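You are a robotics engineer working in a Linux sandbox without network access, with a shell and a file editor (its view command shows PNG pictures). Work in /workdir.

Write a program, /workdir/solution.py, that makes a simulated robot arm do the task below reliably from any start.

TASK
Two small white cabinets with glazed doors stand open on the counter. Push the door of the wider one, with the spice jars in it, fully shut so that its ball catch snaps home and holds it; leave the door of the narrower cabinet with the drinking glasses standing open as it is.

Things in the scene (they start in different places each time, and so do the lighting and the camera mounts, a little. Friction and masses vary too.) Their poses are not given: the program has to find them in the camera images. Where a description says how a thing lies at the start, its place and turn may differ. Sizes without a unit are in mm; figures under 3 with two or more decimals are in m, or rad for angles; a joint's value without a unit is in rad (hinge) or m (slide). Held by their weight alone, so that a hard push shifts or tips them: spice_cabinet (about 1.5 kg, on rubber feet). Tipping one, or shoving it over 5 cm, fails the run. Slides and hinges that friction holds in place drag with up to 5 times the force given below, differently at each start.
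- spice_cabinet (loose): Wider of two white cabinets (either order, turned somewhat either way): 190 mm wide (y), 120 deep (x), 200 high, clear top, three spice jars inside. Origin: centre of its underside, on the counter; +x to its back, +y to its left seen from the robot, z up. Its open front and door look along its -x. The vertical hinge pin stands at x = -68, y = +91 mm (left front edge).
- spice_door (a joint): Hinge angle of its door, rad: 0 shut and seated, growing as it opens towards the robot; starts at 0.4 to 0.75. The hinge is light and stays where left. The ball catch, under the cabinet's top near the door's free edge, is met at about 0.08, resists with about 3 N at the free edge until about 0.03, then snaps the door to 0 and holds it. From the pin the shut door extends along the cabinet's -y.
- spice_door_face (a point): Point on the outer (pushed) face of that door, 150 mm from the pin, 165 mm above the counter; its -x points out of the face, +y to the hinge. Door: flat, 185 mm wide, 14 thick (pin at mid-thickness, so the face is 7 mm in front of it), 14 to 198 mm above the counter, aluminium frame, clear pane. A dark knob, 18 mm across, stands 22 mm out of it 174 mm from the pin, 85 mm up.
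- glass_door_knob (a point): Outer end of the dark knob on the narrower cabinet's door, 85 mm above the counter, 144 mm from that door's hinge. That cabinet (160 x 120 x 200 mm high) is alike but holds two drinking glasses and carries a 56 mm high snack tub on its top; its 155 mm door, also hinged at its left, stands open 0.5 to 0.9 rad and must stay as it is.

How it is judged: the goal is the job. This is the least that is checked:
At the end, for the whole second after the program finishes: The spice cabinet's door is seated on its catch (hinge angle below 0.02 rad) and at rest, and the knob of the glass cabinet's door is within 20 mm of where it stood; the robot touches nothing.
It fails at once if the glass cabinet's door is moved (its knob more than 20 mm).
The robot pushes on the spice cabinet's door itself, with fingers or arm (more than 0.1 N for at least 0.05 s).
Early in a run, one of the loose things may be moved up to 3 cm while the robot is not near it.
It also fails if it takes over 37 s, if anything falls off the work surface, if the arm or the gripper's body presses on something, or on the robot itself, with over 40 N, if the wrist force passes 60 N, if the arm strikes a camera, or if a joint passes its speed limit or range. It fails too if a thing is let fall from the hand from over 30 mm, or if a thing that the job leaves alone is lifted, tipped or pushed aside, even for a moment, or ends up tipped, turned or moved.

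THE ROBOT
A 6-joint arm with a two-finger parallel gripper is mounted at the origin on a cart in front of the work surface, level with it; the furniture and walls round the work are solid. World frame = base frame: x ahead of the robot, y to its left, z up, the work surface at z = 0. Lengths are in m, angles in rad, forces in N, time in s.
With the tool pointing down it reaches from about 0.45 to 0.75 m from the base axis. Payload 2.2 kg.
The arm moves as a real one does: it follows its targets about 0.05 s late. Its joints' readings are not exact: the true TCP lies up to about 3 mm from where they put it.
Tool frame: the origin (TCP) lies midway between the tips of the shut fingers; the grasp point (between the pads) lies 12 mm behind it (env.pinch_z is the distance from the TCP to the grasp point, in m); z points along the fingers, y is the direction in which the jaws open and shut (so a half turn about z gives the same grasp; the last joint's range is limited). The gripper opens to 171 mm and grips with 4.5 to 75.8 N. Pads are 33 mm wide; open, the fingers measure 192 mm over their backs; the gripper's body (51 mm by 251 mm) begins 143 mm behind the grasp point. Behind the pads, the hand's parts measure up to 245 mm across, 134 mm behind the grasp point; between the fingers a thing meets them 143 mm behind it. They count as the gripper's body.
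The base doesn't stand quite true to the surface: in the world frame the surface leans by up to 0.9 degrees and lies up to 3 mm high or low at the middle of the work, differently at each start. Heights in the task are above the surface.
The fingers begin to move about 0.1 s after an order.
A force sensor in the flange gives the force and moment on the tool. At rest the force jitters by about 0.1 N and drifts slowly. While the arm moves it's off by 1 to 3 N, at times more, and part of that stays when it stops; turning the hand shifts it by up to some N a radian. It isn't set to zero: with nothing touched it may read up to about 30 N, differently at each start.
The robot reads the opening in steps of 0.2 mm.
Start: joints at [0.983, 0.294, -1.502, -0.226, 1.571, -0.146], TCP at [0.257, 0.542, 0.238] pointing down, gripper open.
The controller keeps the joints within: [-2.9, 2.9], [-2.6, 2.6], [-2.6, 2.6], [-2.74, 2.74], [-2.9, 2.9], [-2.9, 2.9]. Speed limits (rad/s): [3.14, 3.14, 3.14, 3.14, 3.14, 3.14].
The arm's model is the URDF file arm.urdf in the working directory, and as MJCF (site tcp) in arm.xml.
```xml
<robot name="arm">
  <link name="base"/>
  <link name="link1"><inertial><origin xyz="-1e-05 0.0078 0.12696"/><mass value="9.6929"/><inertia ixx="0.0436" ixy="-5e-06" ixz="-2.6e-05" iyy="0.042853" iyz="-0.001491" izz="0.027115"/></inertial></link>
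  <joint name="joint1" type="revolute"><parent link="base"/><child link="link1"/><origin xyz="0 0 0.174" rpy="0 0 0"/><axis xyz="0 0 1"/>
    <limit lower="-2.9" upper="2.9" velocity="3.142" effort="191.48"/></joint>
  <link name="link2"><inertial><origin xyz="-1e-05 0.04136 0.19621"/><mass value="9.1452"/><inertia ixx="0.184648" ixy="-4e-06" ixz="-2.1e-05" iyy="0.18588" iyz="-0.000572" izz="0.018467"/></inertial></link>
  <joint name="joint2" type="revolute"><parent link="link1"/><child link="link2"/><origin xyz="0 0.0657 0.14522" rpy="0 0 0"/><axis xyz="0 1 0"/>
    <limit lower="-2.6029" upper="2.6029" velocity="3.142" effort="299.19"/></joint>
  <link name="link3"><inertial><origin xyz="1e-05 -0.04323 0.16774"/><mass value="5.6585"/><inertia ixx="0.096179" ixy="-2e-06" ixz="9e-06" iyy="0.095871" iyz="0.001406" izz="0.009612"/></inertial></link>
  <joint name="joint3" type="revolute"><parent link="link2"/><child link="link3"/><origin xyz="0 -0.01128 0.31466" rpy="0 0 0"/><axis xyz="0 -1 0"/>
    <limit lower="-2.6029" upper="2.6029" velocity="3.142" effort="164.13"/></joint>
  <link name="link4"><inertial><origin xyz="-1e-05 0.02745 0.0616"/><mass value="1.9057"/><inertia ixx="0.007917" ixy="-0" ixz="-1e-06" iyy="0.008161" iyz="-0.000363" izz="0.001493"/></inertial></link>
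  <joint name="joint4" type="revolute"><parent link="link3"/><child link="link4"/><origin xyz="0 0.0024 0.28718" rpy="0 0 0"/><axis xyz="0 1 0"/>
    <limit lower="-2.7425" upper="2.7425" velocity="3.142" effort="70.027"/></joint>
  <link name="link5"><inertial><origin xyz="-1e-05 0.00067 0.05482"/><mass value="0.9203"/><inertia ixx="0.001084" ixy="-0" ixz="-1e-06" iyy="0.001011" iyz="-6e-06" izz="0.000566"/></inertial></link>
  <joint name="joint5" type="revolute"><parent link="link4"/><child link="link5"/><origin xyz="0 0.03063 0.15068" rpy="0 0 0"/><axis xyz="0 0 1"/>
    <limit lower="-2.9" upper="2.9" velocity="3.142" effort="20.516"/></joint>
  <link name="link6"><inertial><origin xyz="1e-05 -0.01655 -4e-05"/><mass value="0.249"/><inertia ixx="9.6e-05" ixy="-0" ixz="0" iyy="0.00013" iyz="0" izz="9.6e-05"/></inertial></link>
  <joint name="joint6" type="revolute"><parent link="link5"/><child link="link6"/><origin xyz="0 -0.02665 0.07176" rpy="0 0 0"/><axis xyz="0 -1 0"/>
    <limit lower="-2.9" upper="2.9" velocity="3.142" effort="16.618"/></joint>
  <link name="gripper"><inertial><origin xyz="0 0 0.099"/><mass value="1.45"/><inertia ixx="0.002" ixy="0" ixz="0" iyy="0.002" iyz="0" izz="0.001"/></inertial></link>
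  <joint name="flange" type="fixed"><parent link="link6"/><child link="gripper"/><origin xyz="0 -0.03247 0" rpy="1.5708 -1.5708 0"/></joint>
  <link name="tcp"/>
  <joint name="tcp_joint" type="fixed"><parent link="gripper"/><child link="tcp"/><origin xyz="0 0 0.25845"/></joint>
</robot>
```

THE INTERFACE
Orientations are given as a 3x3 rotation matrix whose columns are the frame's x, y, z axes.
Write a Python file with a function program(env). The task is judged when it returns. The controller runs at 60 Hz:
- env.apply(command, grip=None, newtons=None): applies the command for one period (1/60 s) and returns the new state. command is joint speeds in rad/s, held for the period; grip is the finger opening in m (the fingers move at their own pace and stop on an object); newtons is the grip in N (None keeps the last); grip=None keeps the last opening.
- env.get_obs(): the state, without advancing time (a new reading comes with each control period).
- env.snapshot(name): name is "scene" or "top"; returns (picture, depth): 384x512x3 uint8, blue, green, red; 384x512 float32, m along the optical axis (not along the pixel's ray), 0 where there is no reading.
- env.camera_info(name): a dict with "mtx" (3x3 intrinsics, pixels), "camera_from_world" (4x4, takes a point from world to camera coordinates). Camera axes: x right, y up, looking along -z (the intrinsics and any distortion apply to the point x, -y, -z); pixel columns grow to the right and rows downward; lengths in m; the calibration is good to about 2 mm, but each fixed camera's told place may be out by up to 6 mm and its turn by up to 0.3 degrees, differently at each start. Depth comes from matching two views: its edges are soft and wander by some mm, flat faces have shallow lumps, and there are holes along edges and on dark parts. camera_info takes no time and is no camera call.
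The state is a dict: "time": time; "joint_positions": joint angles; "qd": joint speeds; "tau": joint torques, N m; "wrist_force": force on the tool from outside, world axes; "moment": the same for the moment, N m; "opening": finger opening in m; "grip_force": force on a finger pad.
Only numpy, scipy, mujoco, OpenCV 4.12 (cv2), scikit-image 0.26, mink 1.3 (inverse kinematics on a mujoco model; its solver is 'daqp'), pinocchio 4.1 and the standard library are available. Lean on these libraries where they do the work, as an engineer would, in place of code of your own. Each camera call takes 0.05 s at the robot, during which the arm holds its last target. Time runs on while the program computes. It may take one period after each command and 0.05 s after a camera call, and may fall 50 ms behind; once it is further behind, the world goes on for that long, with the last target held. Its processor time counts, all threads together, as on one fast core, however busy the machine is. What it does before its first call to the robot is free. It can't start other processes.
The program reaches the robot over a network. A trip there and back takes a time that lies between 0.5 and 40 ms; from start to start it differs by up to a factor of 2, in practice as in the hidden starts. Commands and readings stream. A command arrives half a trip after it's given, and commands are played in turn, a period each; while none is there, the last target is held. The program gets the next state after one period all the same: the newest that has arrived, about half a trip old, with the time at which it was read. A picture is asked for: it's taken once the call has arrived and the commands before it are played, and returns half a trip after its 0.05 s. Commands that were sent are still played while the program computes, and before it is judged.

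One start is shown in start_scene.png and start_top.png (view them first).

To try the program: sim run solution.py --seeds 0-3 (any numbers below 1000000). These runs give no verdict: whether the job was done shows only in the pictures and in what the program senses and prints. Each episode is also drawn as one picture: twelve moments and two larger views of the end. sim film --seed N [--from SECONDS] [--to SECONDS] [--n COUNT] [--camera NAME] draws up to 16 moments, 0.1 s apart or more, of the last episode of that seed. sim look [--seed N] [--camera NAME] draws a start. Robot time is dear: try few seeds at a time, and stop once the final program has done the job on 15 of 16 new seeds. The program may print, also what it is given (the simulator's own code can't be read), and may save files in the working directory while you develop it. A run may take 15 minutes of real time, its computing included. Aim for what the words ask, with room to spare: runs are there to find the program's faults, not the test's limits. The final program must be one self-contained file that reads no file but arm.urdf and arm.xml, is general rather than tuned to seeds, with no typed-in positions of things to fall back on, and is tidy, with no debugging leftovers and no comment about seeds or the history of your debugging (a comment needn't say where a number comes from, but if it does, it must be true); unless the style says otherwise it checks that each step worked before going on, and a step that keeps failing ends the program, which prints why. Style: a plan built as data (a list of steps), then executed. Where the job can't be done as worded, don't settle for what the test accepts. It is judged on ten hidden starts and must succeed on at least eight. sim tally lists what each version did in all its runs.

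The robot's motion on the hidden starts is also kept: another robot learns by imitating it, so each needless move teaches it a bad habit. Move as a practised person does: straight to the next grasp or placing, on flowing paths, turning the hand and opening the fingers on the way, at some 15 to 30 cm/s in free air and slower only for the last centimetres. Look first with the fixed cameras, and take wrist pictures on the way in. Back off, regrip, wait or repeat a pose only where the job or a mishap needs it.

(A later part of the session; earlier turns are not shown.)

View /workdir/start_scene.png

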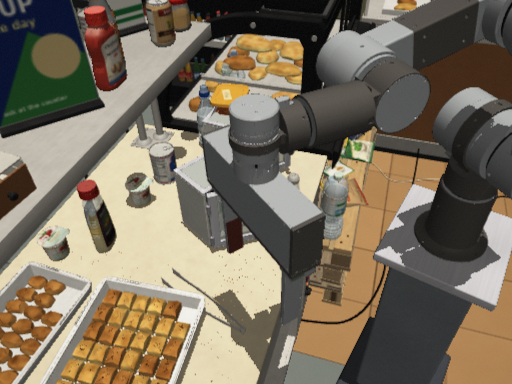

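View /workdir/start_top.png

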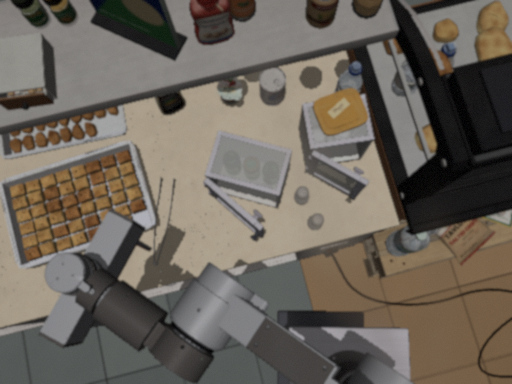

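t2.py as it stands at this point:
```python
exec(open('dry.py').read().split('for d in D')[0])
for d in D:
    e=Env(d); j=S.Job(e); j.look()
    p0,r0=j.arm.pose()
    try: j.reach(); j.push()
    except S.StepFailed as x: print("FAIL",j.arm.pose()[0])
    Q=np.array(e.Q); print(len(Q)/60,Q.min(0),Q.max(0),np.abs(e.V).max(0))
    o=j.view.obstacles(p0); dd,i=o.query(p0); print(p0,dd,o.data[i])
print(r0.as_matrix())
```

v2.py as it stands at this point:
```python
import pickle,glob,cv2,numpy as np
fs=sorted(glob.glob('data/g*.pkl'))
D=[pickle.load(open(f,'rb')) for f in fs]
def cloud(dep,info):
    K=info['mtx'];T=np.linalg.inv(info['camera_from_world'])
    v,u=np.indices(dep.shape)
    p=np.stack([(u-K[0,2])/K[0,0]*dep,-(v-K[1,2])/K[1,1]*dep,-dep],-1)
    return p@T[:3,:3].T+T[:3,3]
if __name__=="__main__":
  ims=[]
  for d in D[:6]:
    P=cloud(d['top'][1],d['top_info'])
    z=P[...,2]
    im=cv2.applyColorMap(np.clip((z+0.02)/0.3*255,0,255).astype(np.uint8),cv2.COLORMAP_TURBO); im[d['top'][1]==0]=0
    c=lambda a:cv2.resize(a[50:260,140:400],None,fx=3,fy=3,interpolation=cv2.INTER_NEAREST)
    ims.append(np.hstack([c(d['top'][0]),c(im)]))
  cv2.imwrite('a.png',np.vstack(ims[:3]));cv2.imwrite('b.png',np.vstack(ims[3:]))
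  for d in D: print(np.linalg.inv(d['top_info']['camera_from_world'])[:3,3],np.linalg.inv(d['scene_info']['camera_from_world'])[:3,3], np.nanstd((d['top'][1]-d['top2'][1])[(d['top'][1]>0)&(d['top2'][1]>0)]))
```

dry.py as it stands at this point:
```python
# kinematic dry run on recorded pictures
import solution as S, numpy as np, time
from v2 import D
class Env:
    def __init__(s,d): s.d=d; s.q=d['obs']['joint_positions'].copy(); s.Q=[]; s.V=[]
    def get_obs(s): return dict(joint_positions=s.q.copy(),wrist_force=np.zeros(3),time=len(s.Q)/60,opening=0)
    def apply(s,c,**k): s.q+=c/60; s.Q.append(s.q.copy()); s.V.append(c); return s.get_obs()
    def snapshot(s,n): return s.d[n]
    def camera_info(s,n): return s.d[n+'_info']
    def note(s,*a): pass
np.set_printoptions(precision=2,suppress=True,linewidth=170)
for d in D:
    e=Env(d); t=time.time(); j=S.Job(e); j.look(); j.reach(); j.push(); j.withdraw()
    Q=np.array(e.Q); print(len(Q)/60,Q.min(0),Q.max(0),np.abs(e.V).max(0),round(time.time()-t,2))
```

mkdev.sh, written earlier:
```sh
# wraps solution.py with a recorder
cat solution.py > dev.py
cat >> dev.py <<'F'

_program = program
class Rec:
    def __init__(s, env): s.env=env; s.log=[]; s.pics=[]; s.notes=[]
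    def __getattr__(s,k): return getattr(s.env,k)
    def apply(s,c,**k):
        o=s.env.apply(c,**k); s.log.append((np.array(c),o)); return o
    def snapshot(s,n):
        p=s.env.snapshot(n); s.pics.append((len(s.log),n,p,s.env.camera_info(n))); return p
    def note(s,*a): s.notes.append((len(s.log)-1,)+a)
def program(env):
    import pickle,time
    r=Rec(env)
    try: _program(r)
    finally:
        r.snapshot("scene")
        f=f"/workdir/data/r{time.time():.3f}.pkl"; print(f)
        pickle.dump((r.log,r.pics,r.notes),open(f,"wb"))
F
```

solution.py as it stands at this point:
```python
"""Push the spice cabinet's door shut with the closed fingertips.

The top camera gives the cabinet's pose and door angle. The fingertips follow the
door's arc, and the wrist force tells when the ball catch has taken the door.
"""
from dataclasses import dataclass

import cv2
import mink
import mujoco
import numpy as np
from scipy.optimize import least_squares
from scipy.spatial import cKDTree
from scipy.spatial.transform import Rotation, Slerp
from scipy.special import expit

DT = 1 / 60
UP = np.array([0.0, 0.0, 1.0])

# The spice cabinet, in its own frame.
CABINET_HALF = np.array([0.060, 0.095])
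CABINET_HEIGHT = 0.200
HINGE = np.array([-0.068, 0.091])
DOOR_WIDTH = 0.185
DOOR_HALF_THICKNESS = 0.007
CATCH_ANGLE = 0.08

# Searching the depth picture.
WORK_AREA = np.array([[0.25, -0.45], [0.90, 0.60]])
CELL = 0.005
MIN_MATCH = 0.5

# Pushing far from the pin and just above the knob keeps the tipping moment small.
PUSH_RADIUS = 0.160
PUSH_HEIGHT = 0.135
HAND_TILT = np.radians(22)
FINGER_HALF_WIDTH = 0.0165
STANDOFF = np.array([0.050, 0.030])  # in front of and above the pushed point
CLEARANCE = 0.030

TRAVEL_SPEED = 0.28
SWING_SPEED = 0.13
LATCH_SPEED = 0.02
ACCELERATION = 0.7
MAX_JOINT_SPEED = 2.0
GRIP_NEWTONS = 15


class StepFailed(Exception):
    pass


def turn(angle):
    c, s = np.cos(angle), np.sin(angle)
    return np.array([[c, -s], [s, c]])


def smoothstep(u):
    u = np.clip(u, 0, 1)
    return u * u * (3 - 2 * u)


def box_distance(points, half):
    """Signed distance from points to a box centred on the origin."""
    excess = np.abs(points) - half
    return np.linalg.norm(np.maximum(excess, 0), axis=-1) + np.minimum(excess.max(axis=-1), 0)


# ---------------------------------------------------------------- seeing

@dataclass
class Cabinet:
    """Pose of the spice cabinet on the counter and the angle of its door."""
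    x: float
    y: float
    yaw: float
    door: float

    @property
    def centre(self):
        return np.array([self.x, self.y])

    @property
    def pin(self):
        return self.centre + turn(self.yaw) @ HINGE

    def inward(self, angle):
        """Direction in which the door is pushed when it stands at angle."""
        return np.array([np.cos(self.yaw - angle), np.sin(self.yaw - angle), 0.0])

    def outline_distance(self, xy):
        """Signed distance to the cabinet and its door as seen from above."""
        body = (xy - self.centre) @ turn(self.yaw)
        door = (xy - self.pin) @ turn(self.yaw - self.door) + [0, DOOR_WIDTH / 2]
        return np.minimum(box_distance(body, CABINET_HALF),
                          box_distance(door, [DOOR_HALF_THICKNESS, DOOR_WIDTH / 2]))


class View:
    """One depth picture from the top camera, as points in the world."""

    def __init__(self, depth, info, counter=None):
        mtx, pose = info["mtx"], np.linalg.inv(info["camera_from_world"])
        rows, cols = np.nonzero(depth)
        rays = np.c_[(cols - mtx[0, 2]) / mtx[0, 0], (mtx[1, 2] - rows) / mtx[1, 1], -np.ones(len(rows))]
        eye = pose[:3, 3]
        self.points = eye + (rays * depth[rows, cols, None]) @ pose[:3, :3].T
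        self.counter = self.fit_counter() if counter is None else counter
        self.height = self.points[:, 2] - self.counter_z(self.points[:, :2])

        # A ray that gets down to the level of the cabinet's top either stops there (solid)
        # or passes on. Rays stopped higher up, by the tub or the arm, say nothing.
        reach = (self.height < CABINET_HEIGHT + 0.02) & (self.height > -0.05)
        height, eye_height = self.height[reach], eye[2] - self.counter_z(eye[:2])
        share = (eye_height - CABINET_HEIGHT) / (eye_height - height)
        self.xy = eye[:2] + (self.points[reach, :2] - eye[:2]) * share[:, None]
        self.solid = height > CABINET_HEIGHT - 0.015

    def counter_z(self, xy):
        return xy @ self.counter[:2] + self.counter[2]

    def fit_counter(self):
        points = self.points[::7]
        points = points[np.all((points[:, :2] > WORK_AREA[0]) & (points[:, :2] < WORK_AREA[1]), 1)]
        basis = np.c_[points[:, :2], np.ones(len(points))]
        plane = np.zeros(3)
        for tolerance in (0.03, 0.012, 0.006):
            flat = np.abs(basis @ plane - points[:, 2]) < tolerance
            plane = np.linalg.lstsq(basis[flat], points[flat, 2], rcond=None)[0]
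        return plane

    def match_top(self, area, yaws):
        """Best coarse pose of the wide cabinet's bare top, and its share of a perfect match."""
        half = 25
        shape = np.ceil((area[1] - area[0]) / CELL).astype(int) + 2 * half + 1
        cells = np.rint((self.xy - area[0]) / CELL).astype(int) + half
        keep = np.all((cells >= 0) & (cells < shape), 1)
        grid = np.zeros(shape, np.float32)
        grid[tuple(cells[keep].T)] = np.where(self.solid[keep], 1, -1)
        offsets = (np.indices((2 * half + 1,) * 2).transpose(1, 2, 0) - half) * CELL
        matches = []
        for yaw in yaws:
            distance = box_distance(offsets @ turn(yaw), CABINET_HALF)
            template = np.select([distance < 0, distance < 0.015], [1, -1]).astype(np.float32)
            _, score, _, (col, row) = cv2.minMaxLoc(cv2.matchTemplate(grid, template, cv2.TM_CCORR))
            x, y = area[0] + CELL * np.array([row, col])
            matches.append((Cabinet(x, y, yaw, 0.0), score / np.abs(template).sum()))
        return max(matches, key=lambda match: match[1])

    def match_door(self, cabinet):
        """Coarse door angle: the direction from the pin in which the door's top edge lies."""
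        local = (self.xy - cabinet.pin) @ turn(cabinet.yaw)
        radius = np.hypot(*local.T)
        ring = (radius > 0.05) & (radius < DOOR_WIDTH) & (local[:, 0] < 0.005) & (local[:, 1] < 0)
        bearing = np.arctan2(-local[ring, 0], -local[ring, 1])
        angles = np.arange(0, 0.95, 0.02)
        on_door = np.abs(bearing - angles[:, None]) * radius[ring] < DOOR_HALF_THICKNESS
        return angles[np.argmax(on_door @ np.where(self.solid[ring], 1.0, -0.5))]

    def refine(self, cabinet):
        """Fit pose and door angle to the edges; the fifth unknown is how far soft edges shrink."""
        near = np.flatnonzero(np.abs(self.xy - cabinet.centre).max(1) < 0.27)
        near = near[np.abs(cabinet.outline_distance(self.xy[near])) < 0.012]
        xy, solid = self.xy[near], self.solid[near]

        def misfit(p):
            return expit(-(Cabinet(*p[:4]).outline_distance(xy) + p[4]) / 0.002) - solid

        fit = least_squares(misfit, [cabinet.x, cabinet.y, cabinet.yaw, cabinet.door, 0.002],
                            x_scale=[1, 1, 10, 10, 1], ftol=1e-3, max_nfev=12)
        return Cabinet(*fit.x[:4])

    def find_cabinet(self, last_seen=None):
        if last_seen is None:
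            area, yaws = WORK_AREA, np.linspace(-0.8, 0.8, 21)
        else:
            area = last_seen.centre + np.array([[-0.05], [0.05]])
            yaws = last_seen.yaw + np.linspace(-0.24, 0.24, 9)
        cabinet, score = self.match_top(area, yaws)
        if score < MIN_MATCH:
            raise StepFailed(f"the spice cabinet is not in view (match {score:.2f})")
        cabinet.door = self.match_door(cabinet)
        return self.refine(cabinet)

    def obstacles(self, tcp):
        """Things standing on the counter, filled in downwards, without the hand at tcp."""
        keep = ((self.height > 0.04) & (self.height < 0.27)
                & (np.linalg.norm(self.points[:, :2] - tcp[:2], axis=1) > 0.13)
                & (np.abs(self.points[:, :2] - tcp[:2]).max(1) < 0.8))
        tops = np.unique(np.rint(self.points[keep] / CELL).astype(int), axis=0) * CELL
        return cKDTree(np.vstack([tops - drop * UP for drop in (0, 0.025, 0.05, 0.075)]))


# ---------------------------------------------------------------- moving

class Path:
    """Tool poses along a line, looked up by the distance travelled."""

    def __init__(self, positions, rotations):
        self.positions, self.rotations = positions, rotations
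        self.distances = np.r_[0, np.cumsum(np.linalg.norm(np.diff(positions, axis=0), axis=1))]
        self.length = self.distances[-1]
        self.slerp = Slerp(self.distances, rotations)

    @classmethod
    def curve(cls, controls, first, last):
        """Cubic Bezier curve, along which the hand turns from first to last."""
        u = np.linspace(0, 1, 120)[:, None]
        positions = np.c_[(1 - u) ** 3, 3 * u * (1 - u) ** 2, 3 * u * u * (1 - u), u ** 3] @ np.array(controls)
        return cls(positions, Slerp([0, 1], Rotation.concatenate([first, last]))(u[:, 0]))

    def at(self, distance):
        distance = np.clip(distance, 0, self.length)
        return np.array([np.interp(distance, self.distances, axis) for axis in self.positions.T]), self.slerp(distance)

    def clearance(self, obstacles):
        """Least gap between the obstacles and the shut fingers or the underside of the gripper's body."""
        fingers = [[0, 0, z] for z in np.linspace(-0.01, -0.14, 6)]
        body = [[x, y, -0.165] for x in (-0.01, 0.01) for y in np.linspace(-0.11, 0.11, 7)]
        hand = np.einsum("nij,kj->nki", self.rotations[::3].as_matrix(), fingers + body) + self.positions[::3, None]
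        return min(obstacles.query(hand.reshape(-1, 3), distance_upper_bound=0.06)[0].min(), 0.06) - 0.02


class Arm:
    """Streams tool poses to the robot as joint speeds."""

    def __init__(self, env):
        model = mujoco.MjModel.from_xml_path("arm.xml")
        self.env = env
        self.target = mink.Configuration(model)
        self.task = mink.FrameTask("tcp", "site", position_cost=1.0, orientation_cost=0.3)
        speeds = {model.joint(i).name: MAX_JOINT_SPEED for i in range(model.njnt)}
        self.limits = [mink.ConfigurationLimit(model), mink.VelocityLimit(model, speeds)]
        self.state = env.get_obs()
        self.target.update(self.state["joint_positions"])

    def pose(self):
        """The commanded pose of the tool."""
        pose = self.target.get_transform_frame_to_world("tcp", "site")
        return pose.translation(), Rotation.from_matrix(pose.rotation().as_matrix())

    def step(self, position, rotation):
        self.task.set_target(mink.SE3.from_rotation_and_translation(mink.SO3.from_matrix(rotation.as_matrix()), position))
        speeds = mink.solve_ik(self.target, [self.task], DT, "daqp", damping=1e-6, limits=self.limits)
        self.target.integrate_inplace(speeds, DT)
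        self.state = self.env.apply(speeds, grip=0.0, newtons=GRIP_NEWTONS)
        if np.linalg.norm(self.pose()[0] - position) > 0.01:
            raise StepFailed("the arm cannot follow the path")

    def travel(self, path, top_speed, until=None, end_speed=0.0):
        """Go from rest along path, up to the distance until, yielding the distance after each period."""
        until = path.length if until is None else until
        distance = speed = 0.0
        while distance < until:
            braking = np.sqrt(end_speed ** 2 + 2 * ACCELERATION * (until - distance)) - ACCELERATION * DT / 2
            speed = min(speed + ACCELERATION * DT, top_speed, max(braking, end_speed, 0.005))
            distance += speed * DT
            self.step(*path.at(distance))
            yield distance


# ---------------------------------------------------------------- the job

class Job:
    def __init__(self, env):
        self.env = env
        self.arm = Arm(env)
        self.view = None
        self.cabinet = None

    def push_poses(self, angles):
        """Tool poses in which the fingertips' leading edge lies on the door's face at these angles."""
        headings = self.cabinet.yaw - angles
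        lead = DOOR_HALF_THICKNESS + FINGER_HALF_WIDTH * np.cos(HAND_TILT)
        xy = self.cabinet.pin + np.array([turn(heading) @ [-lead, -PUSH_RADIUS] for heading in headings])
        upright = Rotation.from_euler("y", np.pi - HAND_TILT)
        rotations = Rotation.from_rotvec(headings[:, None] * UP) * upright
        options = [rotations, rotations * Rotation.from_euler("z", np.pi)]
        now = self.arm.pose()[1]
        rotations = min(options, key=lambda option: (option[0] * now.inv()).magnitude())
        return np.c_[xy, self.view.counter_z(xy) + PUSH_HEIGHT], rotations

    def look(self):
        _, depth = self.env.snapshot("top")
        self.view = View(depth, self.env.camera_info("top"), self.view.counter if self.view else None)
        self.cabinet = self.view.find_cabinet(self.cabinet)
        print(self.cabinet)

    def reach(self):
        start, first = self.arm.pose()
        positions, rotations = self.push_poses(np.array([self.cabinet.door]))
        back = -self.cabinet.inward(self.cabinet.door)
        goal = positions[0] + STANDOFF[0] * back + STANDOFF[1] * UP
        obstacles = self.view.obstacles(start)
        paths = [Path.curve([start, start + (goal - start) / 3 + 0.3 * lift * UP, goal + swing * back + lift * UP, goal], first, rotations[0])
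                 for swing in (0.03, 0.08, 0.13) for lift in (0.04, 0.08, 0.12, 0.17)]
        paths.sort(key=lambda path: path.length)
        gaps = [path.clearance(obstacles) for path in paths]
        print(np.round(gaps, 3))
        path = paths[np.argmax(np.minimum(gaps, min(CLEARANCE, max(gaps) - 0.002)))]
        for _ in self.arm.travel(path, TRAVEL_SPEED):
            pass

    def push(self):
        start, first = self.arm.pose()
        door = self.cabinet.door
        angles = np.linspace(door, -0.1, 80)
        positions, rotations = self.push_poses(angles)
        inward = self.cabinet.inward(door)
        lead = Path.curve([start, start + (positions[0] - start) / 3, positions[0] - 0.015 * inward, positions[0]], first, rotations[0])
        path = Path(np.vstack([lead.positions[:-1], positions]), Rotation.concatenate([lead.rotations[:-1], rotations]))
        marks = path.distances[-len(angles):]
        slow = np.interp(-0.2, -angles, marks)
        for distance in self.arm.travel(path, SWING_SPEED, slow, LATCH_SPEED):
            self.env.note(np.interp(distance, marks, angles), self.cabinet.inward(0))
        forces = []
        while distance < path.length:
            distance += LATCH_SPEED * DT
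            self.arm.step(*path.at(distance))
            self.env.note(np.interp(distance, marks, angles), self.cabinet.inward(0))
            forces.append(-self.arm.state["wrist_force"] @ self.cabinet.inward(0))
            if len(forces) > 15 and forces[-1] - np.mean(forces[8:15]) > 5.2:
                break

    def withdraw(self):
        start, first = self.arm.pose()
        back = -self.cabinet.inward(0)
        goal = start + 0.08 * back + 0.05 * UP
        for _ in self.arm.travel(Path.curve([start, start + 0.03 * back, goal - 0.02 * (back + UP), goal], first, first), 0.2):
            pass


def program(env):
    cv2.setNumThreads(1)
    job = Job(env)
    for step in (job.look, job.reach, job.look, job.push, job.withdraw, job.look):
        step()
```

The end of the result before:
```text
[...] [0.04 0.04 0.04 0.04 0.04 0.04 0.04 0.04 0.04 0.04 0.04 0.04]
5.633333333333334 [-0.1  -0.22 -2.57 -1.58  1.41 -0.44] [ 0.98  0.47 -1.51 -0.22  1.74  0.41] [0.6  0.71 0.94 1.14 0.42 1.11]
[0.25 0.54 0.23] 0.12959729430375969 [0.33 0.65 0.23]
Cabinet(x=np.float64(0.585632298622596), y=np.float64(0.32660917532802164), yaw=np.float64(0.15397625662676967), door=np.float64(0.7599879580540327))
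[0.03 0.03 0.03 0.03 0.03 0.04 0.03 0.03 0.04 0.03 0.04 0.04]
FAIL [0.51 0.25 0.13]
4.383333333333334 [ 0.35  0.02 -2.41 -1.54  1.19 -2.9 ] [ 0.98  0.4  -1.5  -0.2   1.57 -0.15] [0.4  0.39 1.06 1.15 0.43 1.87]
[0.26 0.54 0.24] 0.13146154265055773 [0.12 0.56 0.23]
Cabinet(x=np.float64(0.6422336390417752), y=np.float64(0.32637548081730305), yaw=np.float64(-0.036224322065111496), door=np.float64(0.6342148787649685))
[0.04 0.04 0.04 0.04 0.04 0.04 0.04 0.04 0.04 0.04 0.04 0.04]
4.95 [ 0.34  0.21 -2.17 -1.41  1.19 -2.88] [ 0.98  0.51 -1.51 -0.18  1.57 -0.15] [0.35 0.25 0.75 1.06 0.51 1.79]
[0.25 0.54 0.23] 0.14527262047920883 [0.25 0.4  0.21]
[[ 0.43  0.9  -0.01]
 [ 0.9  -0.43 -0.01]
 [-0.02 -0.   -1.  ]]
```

```bash
cd /workdir; python - <<'E'
s=open('solution.py').read()
def rep(a,b):
    global s
    assert a in s,a
    s=s.replace(a,b)
rep('''HAND_TILT = np.radians(22)
FINGER_HALF_WIDTH = 0.0165
STANDOFF = np.array([0.050, 0.030])''','''# The hand leans back so that the tips touch first, less so near the base where the elbow folds up.
TILT_BY_REACH = ([0.40, 0.58], np.radians([0, 16]))
FINGERS_HALF = np.array([0.0165, 0.0105])
STANDOFF = np.array([0.045, 0.050])''')
rep('''        self.height = self.points[:, 2] - self.counter_z(self.points[:, :2])
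''','''        self.height = self.points[:, 2] - self.counter_z(self.points[:, :2])
        overhead = np.zeros(depth.shape, np.uint8)
        overhead[rows, cols] = self.height > OVERHEAD
        self.in_the_open = cv2.dilate(overhead, np.ones((9, 9), np.uint8))[rows, cols] == 0
''')
rep("reach = (self.height < CABINET_HEIGHT + 0.02) & (self.height > -0.05)","reach = self.in_the_open & (self.height < CABINET_HEIGHT + 0.02) & (self.height > -0.05)")
rep("keep = ((self.height > 0.04) & (self.height < 0.27)","keep = (self.in_the_open & (self.height > 0.04)")
rep("MIN_MATCH = 0.5\n","MIN_MATCH = 0.4\nOVERHEAD = 0.285  # above this are only the arm and the shelf, whose soft edges are masked too\n")
a=s.index("        headings = self.cabinet.yaw - angles"); b=s.index("    def look")
s=s[:a]+'''        cabinet = self.cabinet
        leads = DOOR_HALF_THICKNESS + np.abs(np.c_[np.cos(angles), np.sin(angles)]) @ FINGERS_HALF
        xy = cabinet.pin + np.array([turn(cabinet.yaw - angle) @ [-lead, -PUSH_RADIUS]
                                     for angle, lead in zip(angles, leads)])
        tilts = np.interp(np.hypot(*xy.T), *TILT_BY_REACH)
        rotations = Rotation.from_euler("z", cabinet.yaw) * Rotation.from_euler("y", np.pi - tilts[:, None])
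        now = self.arm.pose()[1]
        rotations = min(rotations, rotations * Rotation.from_euler("z", np.pi),
                        key=lambda option: (option[0] * now.inv()).magnitude())
        return np.c_[xy, self.view.counter_z(xy) + PUSH_HEIGHT], rotations

'''+s[b:]
open('solution.py','w').write(s)
E
python t2.py | grep -v Cabinet
```

```text
[0.04 0.04 0.04 0.04 0.04 0.04 0.04 0.04 0.04 0.04 0.04 0.04]
5.6 [-0.15 -0.42 -2.42 -1.06  1.56 -0.15] [ 0.98  0.29 -1.51 -0.22  1.58  0.08] [0.74 0.64 0.81 0.62 0.01 0.54]
[0.25 0.54 0.23] 0.2361317931768079 [0.4  0.57 0.05]
[0.04 0.04 0.04 0.04 0.04 0.04 0.04 0.04 0.04 0.04 0.04 0.04]
5.1 [ 0.35  0.14 -2.17 -1.09  1.4  -0.15] [ 0.98  0.33 -1.5  -0.22  1.57  0.95] [0.39 0.31 0.72 0.65 0.27 1.78]
[0.26 0.54 0.24] 0.24544548184891635 [0.42 0.54 0.06]
[0.04 0.04 0.04 0.04 0.04 0.04 0.04 0.04 0.04 0.04 0.04 0.04]
5.65 [-0.09 -0.44 -2.42 -1.08  1.57 -0.44] [ 0.98  0.3  -1.51 -0.22  1.65 -0.14] [0.76 0.65 0.83 0.64 0.08 0.33]
[0.25 0.54 0.23] 0.23000703055381336 [0.41 0.54 0.06]
[0.04 0.04 0.04 0.04 0.04 0.04 0.04 0.04 0.04 0.04 0.04 0.04]
4.916666666666667 [ 0.45  0.25 -1.94 -1.04  1.36 -0.15] [ 0.98  0.56 -1.51 -0.22  1.57  0.86] [0.33 0.25 0.55 0.84 0.33 1.64]
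[0.25 0.54 0.23] 0.23658987790081648 [0.41 0.55 0.06]
[0.04 0.04 0.04 0.04 0.04 0.04 0.04 0.04 0.04 0.04 0.04 0.04]
5.4 [ 0.08 -0.21 -2.4  -1.01  1.53 -0.15] [ 0.98  0.3  -1.51 -0.22  1.57  0.66] [0.61 0.66 0.89 0.52 0.03 0.91]
[0.25 0.54 0.23] 0.24094539212678268 [0.41 0.54 0.04]
[0.04 0.04 0.04 0.04 0.04 0.04 0.04 0.04 0.04 0.04 0.04 0.04]
5.0 [ 0.4   0.21 -2.05 -1.04  1.33 -0.15] [ 0.98  0.44 -1.51 -0.22  1.57  1.01] [0.35 0.22 0.55 0.63 0.31 1.33]
[0.25 0.54 0.23] 0.24697449532364962 [0.42 0.55 0.05]
[0.04 0.04 0.04 0.04 0.04 0.04 0.04 0.04 0.04 0.04 0.04 0.04]
4.916666666666667 [ 0.38  0.04 -2.16 -1.17  1.43 -0.15] [ 0.98  0.47 -1.51 -0.22  1.57  0.56] [0.43 0.48 0.85 0.82 0.16 0.75]
[0.25 0.54 0.23] 0.23356577338086568 [0.41 0.55 0.06]
[0.04 0.04 0.04 0.04 0.04 0.04 0.04 0.04 0.04 0.04 0.04 0.04]
5.833333333333333 [-0.13 -0.34 -2.38 -1.19  1.56 -0.45] [ 0.98  0.35 -1.51 -0.22  1.69 -0.14] [0.72 0.62 0.81 0.58 0.09 0.32]
[0.25 0.54 0.23] 0.23340050375816507 [0.41 0.54 0.06]
[0.04 0.04 0.04 0.04 0.04 0.04 0.04 0.04 0.04 0.04 0.04 0.04]
4.95 [ 0.42  0.09 -2.14 -1.18  1.44 -0.15] [ 0.98  0.54 -1.5  -0.22  1.57  0.49] [0.41 0.45 0.93 0.94 0.17 0.71]
[0.26 0.54 0.24] 0.24592234765403406 [0.42 0.54 0.05]
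[0.04 0.04 0.04 0.04 0.04 0.04 0.04 0.04 0.04 0.04 0.04 0.04]
5.766666666666667 [-0.07 -0.23 -2.34 -1.22  1.56 -0.35] [ 0.98  0.43 -1.51 -0.22  1.66 -0.14] [0.66 0.57 0.79 0.61 0.08 0.36]
[0.25 0.54 0.23] 0.24067757699684036 [0.42 0.55 0.05]
[0.04 0.04 0.04 0.04 0.04 0.04 0.04 0.04 0.04 0.04 0.04 0.04]
5.183333333333334 [ 0.31 -0.12 -2.32 -1.22  1.52 -0.15] [ 0.98  0.34 -1.5  -0.22  1.57  0.42] [0.51 0.62 0.92 0.6  0.07 0.65]
[0.26 0.54 0.24] 0.2421722615072119 [0.42 0.54 0.06]
[0.04 0.04 0.04 0.04 0.04 0.04 0.04 0.04 0.04 0.04 0.04 0.04]
5.05 [ 0.34  0.06 -2.18 -1.19  1.43 -0.15] [ 0.98  0.46 -1.51 -0.22  1.57  0.62] [0.43 0.51 0.97 0.74 0.19 1.07]
[0.25 0.54 0.23] 0.24788361909617534 [0.41 0.54 0.04]
[[ 0.43  0.9  -0.01]
 [ 0.9  -0.43 -0.01]
 [-0.02 -0.   -1.  ]]
```

```bash
cd /workdir; sh mkdev.sh; sim run dev.py --seeds 0-2; cat > pl.py <<'E'
import pickle,glob,sys,numpy as np,cv2
n=int(sys.argv[1]); fs=sorted(glob.glob('data/r*.pkl'))[-n:]
try:
    import matplotlib; matplotlib.use('Agg'); import matplotlib.pyplot as plt
except ImportError: plt=None; print('no mpl')
rows=[]
for f in fs:
    log,pics,notes=pickle.load(open(f,'rb'))
    im=np.full((300,1000,3),255,np.uint8)
    F=np.array([-log[i][1]['wrist_force']@d for i,a,d in notes]); A=np.array([a for i,a,d in notes])
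    F-=np.median(F[A>0.13][-10:])
    for k in range(-2,8): cv2.line(im,(0,220-k*30),(1000,220-k*30),(220,)*3); cv2.putText(im,str(k),(0,220-k*30),0,.4,(0,0,0))
    x=np.arange(len(F))*4+20
    cv2.polylines(im,[np.c_[x,220-F*30].astype(np.int32)],False,(0,0,255))
    for i in range(0,len(F),12): cv2.putText(im,'%.2f'%A[i],(int(x[i])-12,295),0,.35,(0,0,0))
    rows.append(im)
cv2.imwrite('f.png',np.vstack(rows))
cv2.imwrite('a.png',np.vstack([np.hstack([p[2][0] for p in pickle.load(open(f,'rb'))[1][-3:]]) for f in fs]))
E
python pl.py 3; ls pics
```

View /workdir/f.png

View /workdir/a.png

```text
seed 0: ran (6.1 s, 0.17 s of it while the program computed)
  peaks (forces smoothed over 0.04 s; joint_speed as a share of its limit): {'wrist_N': 5.34, 'joint_speed': 0.56}
  printed:
    Cabinet(x=np.float64(0.6178545339781235), y=np.float64(0.27429414347600806), yaw=np.float64(-0.2970362857217224), door=np.float64(0.74024218942514))
    [0.04 0.04 0.04 0.04 0.04 0.04 0.04 0.04 0.04 0.04 0.04 0.04]
    Cabinet(x=np.float64(0.6174856997012649), y=np.float64(0.27463229264920425), yaw=np.float64(-0.3051768772918314), door=np.float64(0.7420900450136195))
    Cabinet(x=np.float64(0.6172012317845649), y=np.float64(0.2750917169471731), yaw=np.float64(-0.30860873045742193), door=np.float64(0.0924151460168977))
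    /workdir/data/r1799220181.690.pkl
seed 1: ran (7.33 s, 0.2 s of it while the program computed)
  peaks (forces smoothed over 0.04 s; joint_speed as a share of its limit): {'wrist_N': 10.81, 'joint_speed': 0.33}
  printed:
    Cabinet(x=np.float64(0.5884054720427776), y=np.float64(0.07208509750433928), yaw=np.float64(-0.12428405844024176), door=np.float64(0.4112050296395145))
    [0.04 0.04 0.04 0.04 0.04 0.04 0.04 0.04 0.04 0.04 0.04 0.04]
    Cabinet(x=np.float64(0.5882893854839376), y=np.float64(0.07161263136705935), yaw=np.float64(-0.1323448349789401), door=np.float64(0.40471611574208727))
    Cabinet(x=np.float64(0.5799355461617208), y=np.float64(0.07230739346424914), yaw=np.float64(-0.13007333999779924), door=np.float64(0.8159091722266943))
    /workdir/data/r1799220182.584.pkl
seed 2: ran (6.35 s, 0.15 s of it while the program computed)
  peaks (forces smoothed over 0.04 s; joint_speed as a share of its limit): {'wrist_N': 10.2, 'joint_speed': 0.42}
  printed:
    Cabinet(x=np.float64(0.6472805818666291), y=np.float64(0.3108500925514571), yaw=np.float64(-0.32308901105656584), door=np.float64(0.6463670330273884))
    [0.04 0.04 0.04 0.04 0.04 0.04 0.04 0.04 0.04 0.04 0.04 0.04]
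    Cabinet(x=np.float64(0.6468218867846631), y=np.float64(0.31086151603634204), yaw=np.float64(-0.3078859465942173), door=np.float64(0.6590147763334507))
    Cabinet(x=np.float64(0.6457512360700529), y=np.float64(0.3115171968254145), yaw=np.float64(-0.33375373161578387), door=np.float64(-0.008810934998753836))
    /workdir/data/r1799220183.101.pkl
seed 0 drawn, picture: /workdir/pics/film_15_0.png
seed 1 drawn, picture: /workdir/pics/film_15_1.png
seed 2 drawn, picture: /workdir/pics/film_15_2.png
3 run
no mpl
film_15_0.png
film_15_1.png
film_15_2.png
```

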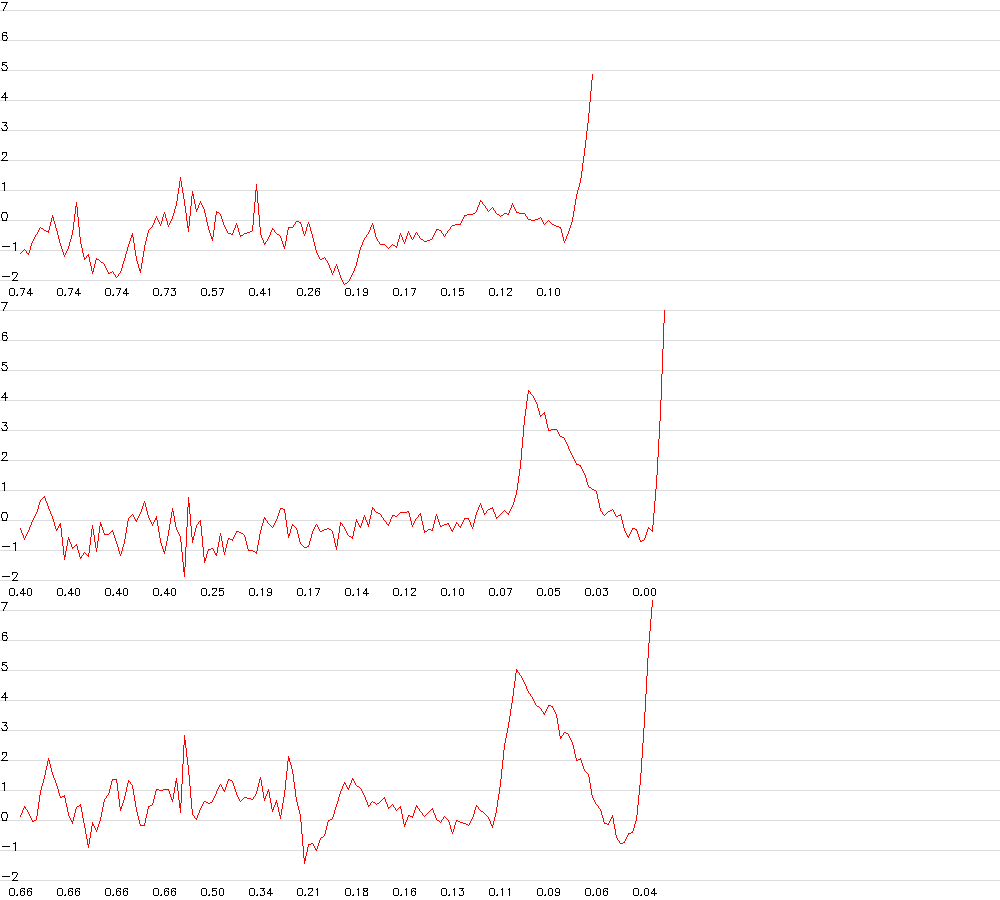

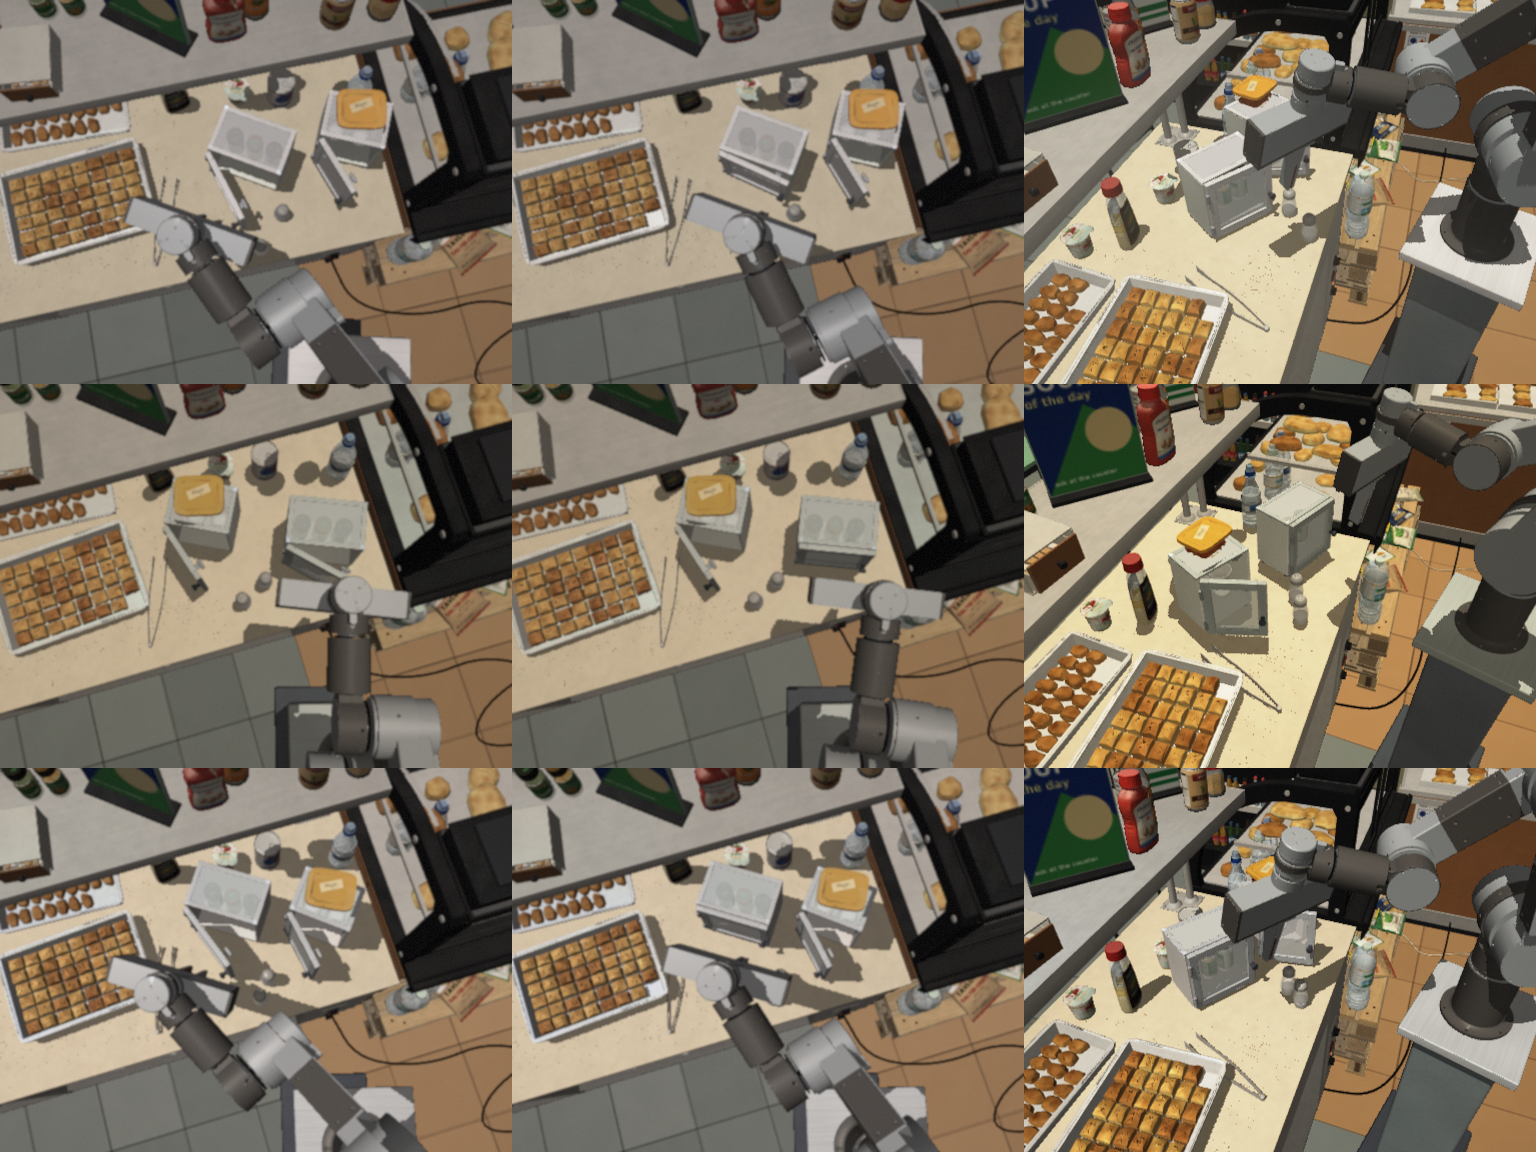

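```bash
cd /workdir; python - <<'E'
s=open('solution.py').read()
def rep(a,b):
    global s
    assert a in s,a
    s=s.replace(a,b)
rep("CATCH_ANGLE = 0.08\n","")
rep("from dataclasses import dataclass\n","from collections import Counter\nfrom dataclasses import dataclass\nfrom typing import Callable, Optional\n")
rep('''def smoothstep(u):
    u = np.clip(u, 0, 1)
    return u * u * (3 - 2 * u)


''','''def braking_speed(remaining, end_speed=0.0):
    """Highest speed from which the hand slows to end_speed within the remaining distance."""
    speed = np.sqrt(end_speed ** 2 + 2 * BRAKING * max(remaining, 0)) - BRAKING * DT / 2
    return max(speed, end_speed, 0.005)


''')
rep('''CLEARANCE = 0.030
''','''RETREAT = np.array([0.070, 0.040])  # likewise
CLEARANCE = 0.035

# Feeling the catch. The angles leave room for the camera's error either way.
CREEP_ANGLE = 0.19
LAST_ANGLE = -0.10
CATCH_FORCE = 2.0
SEAT_FORCE = 1.3
BLOCKED_FORCE = 9.0
CATCH_TRAVEL = 0.019  # the seat lies about 13 mm beyond the first touch of the catch
COLLISION_FORCE = 20.0

# A door that the catch has not taken rests at 0.08 rad or more.
SHUT_IF_FELT = 0.06
SHUT_BY_SIGHT = 0.035
''')
rep('''LATCH_SPEED = 0.02
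ACCELERATION = 0.7
''','''LATCH_SPEED = 0.025
SEAT_SPEED = 0.010
ACCELERATION = 0.7
BRAKING = 0.5
''')
rep('''            distance = box_distance(offsets @ turn(yaw), CABINET_HALF)
            template = np.select([distance < 0, distance < 0.015], [1, -1]).astype(np.float32)
''','''            local = offsets @ turn(yaw)
            distance = box_distance(local, CABINET_HALF)
            doorway = local[..., 0] < -CABINET_HALF[0]
            template = np.select([distance < 0, doorway, distance < 0.015], [1, 0, -1]).astype(np.float32)
''')
rep('''        return cls(positions, Slerp([0, 1], Rotation.concatenate([first, last]))(u[:, 0]))
''','''        travelled = distances_along(positions)
        return cls(positions, Slerp([0, travelled[-1]], Rotation.concatenate([first, last]))(travelled))
''')
rep("np.r_[0, np.cumsum(np.linalg.norm(np.diff(positions, axis=0), axis=1))]","distances_along(positions)")
rep("def box_distance",'''def distances_along(positions):
    return np.r_[0, np.cumsum(np.linalg.norm(np.diff(positions, axis=0), axis=1))]


def box_distance''')
rep('''        self.target.update(self.state["joint_positions"])
''','''        self.target.update(self.state["joint_positions"])
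        self.force_offset = np.array(self.state["wrist_force"])
''')
a=s.index("    def travel("); b=s.index("# ---------------------------------------------------------------- the job")
s=s[:a].rstrip('\n')+'''
        if np.linalg.norm(self.state["wrist_force"] - self.force_offset) > COLLISION_FORCE:
            raise StepFailed("the hand has run into something")

    def follow(self, path, pace):
        """Go along path from rest at the speed pace(distance), until that is zero or the path ends."""
        distance = speed = 0.0
        while distance < path.length and (wanted := pace(distance)) > 0:
            speed = min(speed + ACCELERATION * DT, wanted)
            distance += speed * DT
            self.step(*path.at(distance))

    def travel(self, path):
        self.follow(path, lambda distance: min(TRAVEL_SPEED, braking_speed(path.length - distance)))


class Latch:
    """Reads the pushing force: it jumps at the catch, fades as the door snaps, and rises at the seat."""
    SETTLING = 8  # periods for which the braking still shows in the force

    def __init__(self):
        self.free = []
        self.met_at = None
        self.zero = self.peak = 0.0
        self.trough = np.inf
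        self.seated = False

    def pace(self, distance, force):
        """Speed at which to go on pushing; zero to stop."""
        if self.met_at is None:
            self.free.append(force)
            if len(self.free) <= self.SETTLING:
                return LATCH_SPEED
            self.zero = np.median(self.free[self.SETTLING // 2:][-20:])
            if force - self.zero < CATCH_FORCE:
                return LATCH_SPEED
            self.met_at = distance
        force -= self.zero
        self.peak = max(self.peak, force)
        if force < 0.3 * self.peak:
            self.trough = min(self.trough, force)
        self.seated = force > max(self.trough, 0) + SEAT_FORCE
        if self.seated or force > BLOCKED_FORCE or distance - self.met_at > CATCH_TRAVEL:
            return 0.0
        return LATCH_SPEED if np.isinf(self.trough) else SEAT_SPEED


'''+s[b:]
rep('''        self.cabinet = None
''','''        self.cabinet = None
        self.felt_seat = False
''')
a=s.index("    def look(")
s=s[:a]+'''    def look(self):
        _, depth = self.env.snapshot("top")
        self.view = View(depth, self.env.camera_info("top"), self.view.counter if self.view else None)
        self.cabinet = cabinet = self.view.find_cabinet(self.cabinet)
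        return f"cabinet at ({cabinet.x:.3f}, {cabinet.y:.3f}), turned {cabinet.yaw:.2f}, door {cabinet.door:.3f}"

    def reach(self):
        """Take the shortest clear curve to a point before the door, shutting the fingers on the way."""
        start, first = self.arm.pose()
        positions, rotations = self.push_poses(np.array([self.cabinet.door]))
        back = -self.cabinet.inward(self.cabinet.door)
        goal = positions[0] + STANDOFF @ [back, UP]
        paths = [Path.curve([start, start + (goal - start) / 3 + 0.3 * lift * UP,
                             goal + swing * back + lift * UP, goal], first, rotations[0])
                 for swing in (0.04, 0.09, 0.14) for lift in (0.04, 0.08, 0.12, 0.17)]
        obstacles = self.view.obstacles(start)
        gaps = {path: path.clearance(obstacles) for path in paths}
        wanted = min(CLEARANCE, max(gaps.values()) - 0.002)
        if wanted < 0.005:
            raise StepFailed("there is no clear way to the door")
        path = min((path for path in paths if gaps[path] >= wanted), key=lambda path: path.length)
        self.arm.travel(path)
        if self.arm.state["opening"] > 0.02:
            raise StepFailed("the fingers have not shut")
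        return f"{path.length:.2f} m, clear by {gaps[path] * 1000:.0f} mm or more"

    def push(self):
        """Swing the door along its arc, then ease it through the catch until the seat is felt."""
        start, first = self.arm.pose()
        angles = np.linspace(max(self.cabinet.door, CREEP_ANGLE), LAST_ANGLE, 80)
        positions, rotations = self.push_poses(angles)
        touch = positions[0]
        lead_in = Path.curve([start, start + (touch - start) / 3,
                              touch - 0.02 * self.cabinet.inward(angles[0]), touch], first, rotations[0])
        path = Path(np.vstack([lead_in.positions[:-1], positions]),
                    Rotation.concatenate([lead_in.rotations[:-1], rotations]))
        creep_from = np.interp(-CREEP_ANGLE, -angles, path.distances[-len(angles):])
        inward, latch = self.cabinet.inward(0), Latch()

        def pace(distance):
            if distance < creep_from:
                return min(SWING_SPEED, braking_speed(creep_from - distance, LATCH_SPEED))
            return latch.pace(distance, -self.arm.state["wrist_force"] @ inward)

        self.arm.follow(path, pace)
        self.felt_seat = latch.seated
        return f"most force {latch.peak:.1f} N, seat {'felt' if latch.seated else 'not felt'}"

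    def withdraw(self):
        start, rotation = self.arm.pose()
        back = -self.cabinet.inward(0)
        goal = start + RETREAT @ [back, UP]
        self.arm.travel(Path.curve([start, start + 0.03 * back, goal - 0.015 * (back + UP), goal], rotation, rotation))
        return "hand clear of the door"

    def confirm(self):
        seen = self.look()
        if self.cabinet.door > (SHUT_IF_FELT if self.felt_seat else SHUT_BY_SIGHT):
            raise StepFailed(f"the door still stands open by {self.cabinet.door:.2f} rad")
        return seen


@dataclass(frozen=True)
class Step:
    name: str
    action: Callable[[Job], str]
    retry_from: Optional[str] = None  # where to resume after a failure; None ends the program


PLAN = [
    Step("find the cabinet", Job.look, retry_from="find the cabinet"),
    Step("reach for the door", Job.reach),
    Step("see whether it has moved", Job.look, retry_from="see whether it has moved"),
    Step("push the door shut", Job.push),
    Step("withdraw", Job.withdraw),
    Step("confirm it is shut", Job.confirm, retry_from="push the door shut"),
]
ATTEMPTS = 3


def program(env):
    cv2.setNumThreads(1)
    job = Job(env)
    names = [step.name for step in PLAN]
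    failures = Counter()
    index = 0
    while index < len(PLAN):
        step = PLAN[index]
        try:
            print(f"{step.name}: {step.action(job)}")
            index += 1
        except StepFailed as reason:
            print(f"{step.name} failed: {reason}")
            failures[step.name] += 1
            if step.retry_from is None or failures[step.name] == ATTEMPTS:
                print("giving up")
                return
            index = names.index(step.retry_from)
    print("the spice cabinet's door is shut")
'''
open('solution.py','w').write(s)
E
cat > t3.py <<'E'
import solution as S,pickle,glob,numpy as np
from v2 import D
for d in D:
    v=S.View(d['top'][1],d['top_info']); c,s=v.match_top(S.WORK_AREA,np.linspace(-.8,.8,21))
    # best score away from the winner
    v2=S.View(d['top'][1],d['top_info']); k=c.outline_distance(v2.xy)<0.0; v2.solid[k]=False
    print(round(s,2),round(v2.match_top(S.WORK_AREA,np.linspace(-.8,.8,21))[1],2),np.round(list(vars(v.find_cabinet()).values()),3))
for f in sorted(glob.glob('data/r*.pkl')):
    log,pics,notes=pickle.load(open(f,'rb')); c=None;co=None
    for _,n,p,i in pics:
        if n=='top':
            v=S.View(p[1],i,co); co=v.counter; c=v.find_cabinet(c); print(np.round(list(vars(c).values()),3),end=' ')
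    print([round(log[k][1]['opening'],3) for k in range(0,100,15)])
E
python t3.py; python dry.py | tail -3
```

View /workdir/pics/film_15_1.png

```text
0.84 0.3 [ 0.588  0.072 -0.124  0.411]
0.85 0.33 [ 0.618  0.274 -0.297  0.74 ]
0.9 0.31 [0.575 0.157 0.322 0.452]
0.83 0.31 [ 0.664  0.378 -0.168  0.602]
0.86 0.32 [ 0.571  0.162 -0.244  0.767]
0.89 0.31 [ 0.647  0.311 -0.322  0.647]
0.89 0.28 [0.64  0.353 0.002 0.481]
0.87 0.33 [0.633 0.147 0.318 0.571]
0.86 0.31 [0.641 0.403 0.134 0.586]
0.84 0.27 [0.67  0.17  0.271 0.56 ]
0.84 0.33 [0.586 0.327 0.154 0.76 ]
0.89 0.28 [ 0.642  0.326 -0.036  0.634]
[ 0.618  0.274 -0.297  0.74 ] [ 0.617  0.275 -0.305  0.742] [ 0.617  0.275 -0.309  0.092] [0.171, 0.156, 0.124, 0.092, 0.06, 0.029, 0.0]
[ 0.588  0.072 -0.124  0.411] [ 0.588  0.072 -0.132  0.405] [ 0.586  0.072 -0.145 -0.026] [0.171, 0.156, 0.124, 0.092, 0.06, 0.029, 0.001]
[ 0.647  0.311 -0.322  0.647] [ 0.647  0.311 -0.308  0.659] [ 0.646  0.312 -0.331 -0.009] [0.171, 0.156, 0.124, 0.092, 0.06, 0.029, 0.0]
6.05 [-0.1  -0.26 -2.34 -1.22  1.56 -0.36] [ 0.98  0.43 -1.51 -0.22  1.67 -0.13] [0.67 0.78 0.82 0.54 0.08 0.17] 0.2
5.483333333333333 [ 0.31 -0.12 -2.37 -1.24  1.52 -0.15] [ 0.98  0.34 -1.5  -0.22  1.57  0.42] [0.49 0.82 0.96 0.53 0.06 0.66] 0.2
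5.366666666666666 [ 0.34  0.06 -2.18 -1.19  1.43 -0.15] [ 0.98  0.46 -1.51 -0.22  1.57  0.62] [0.42 0.7  0.93 0.73 0.16 0.81] 0.18
```

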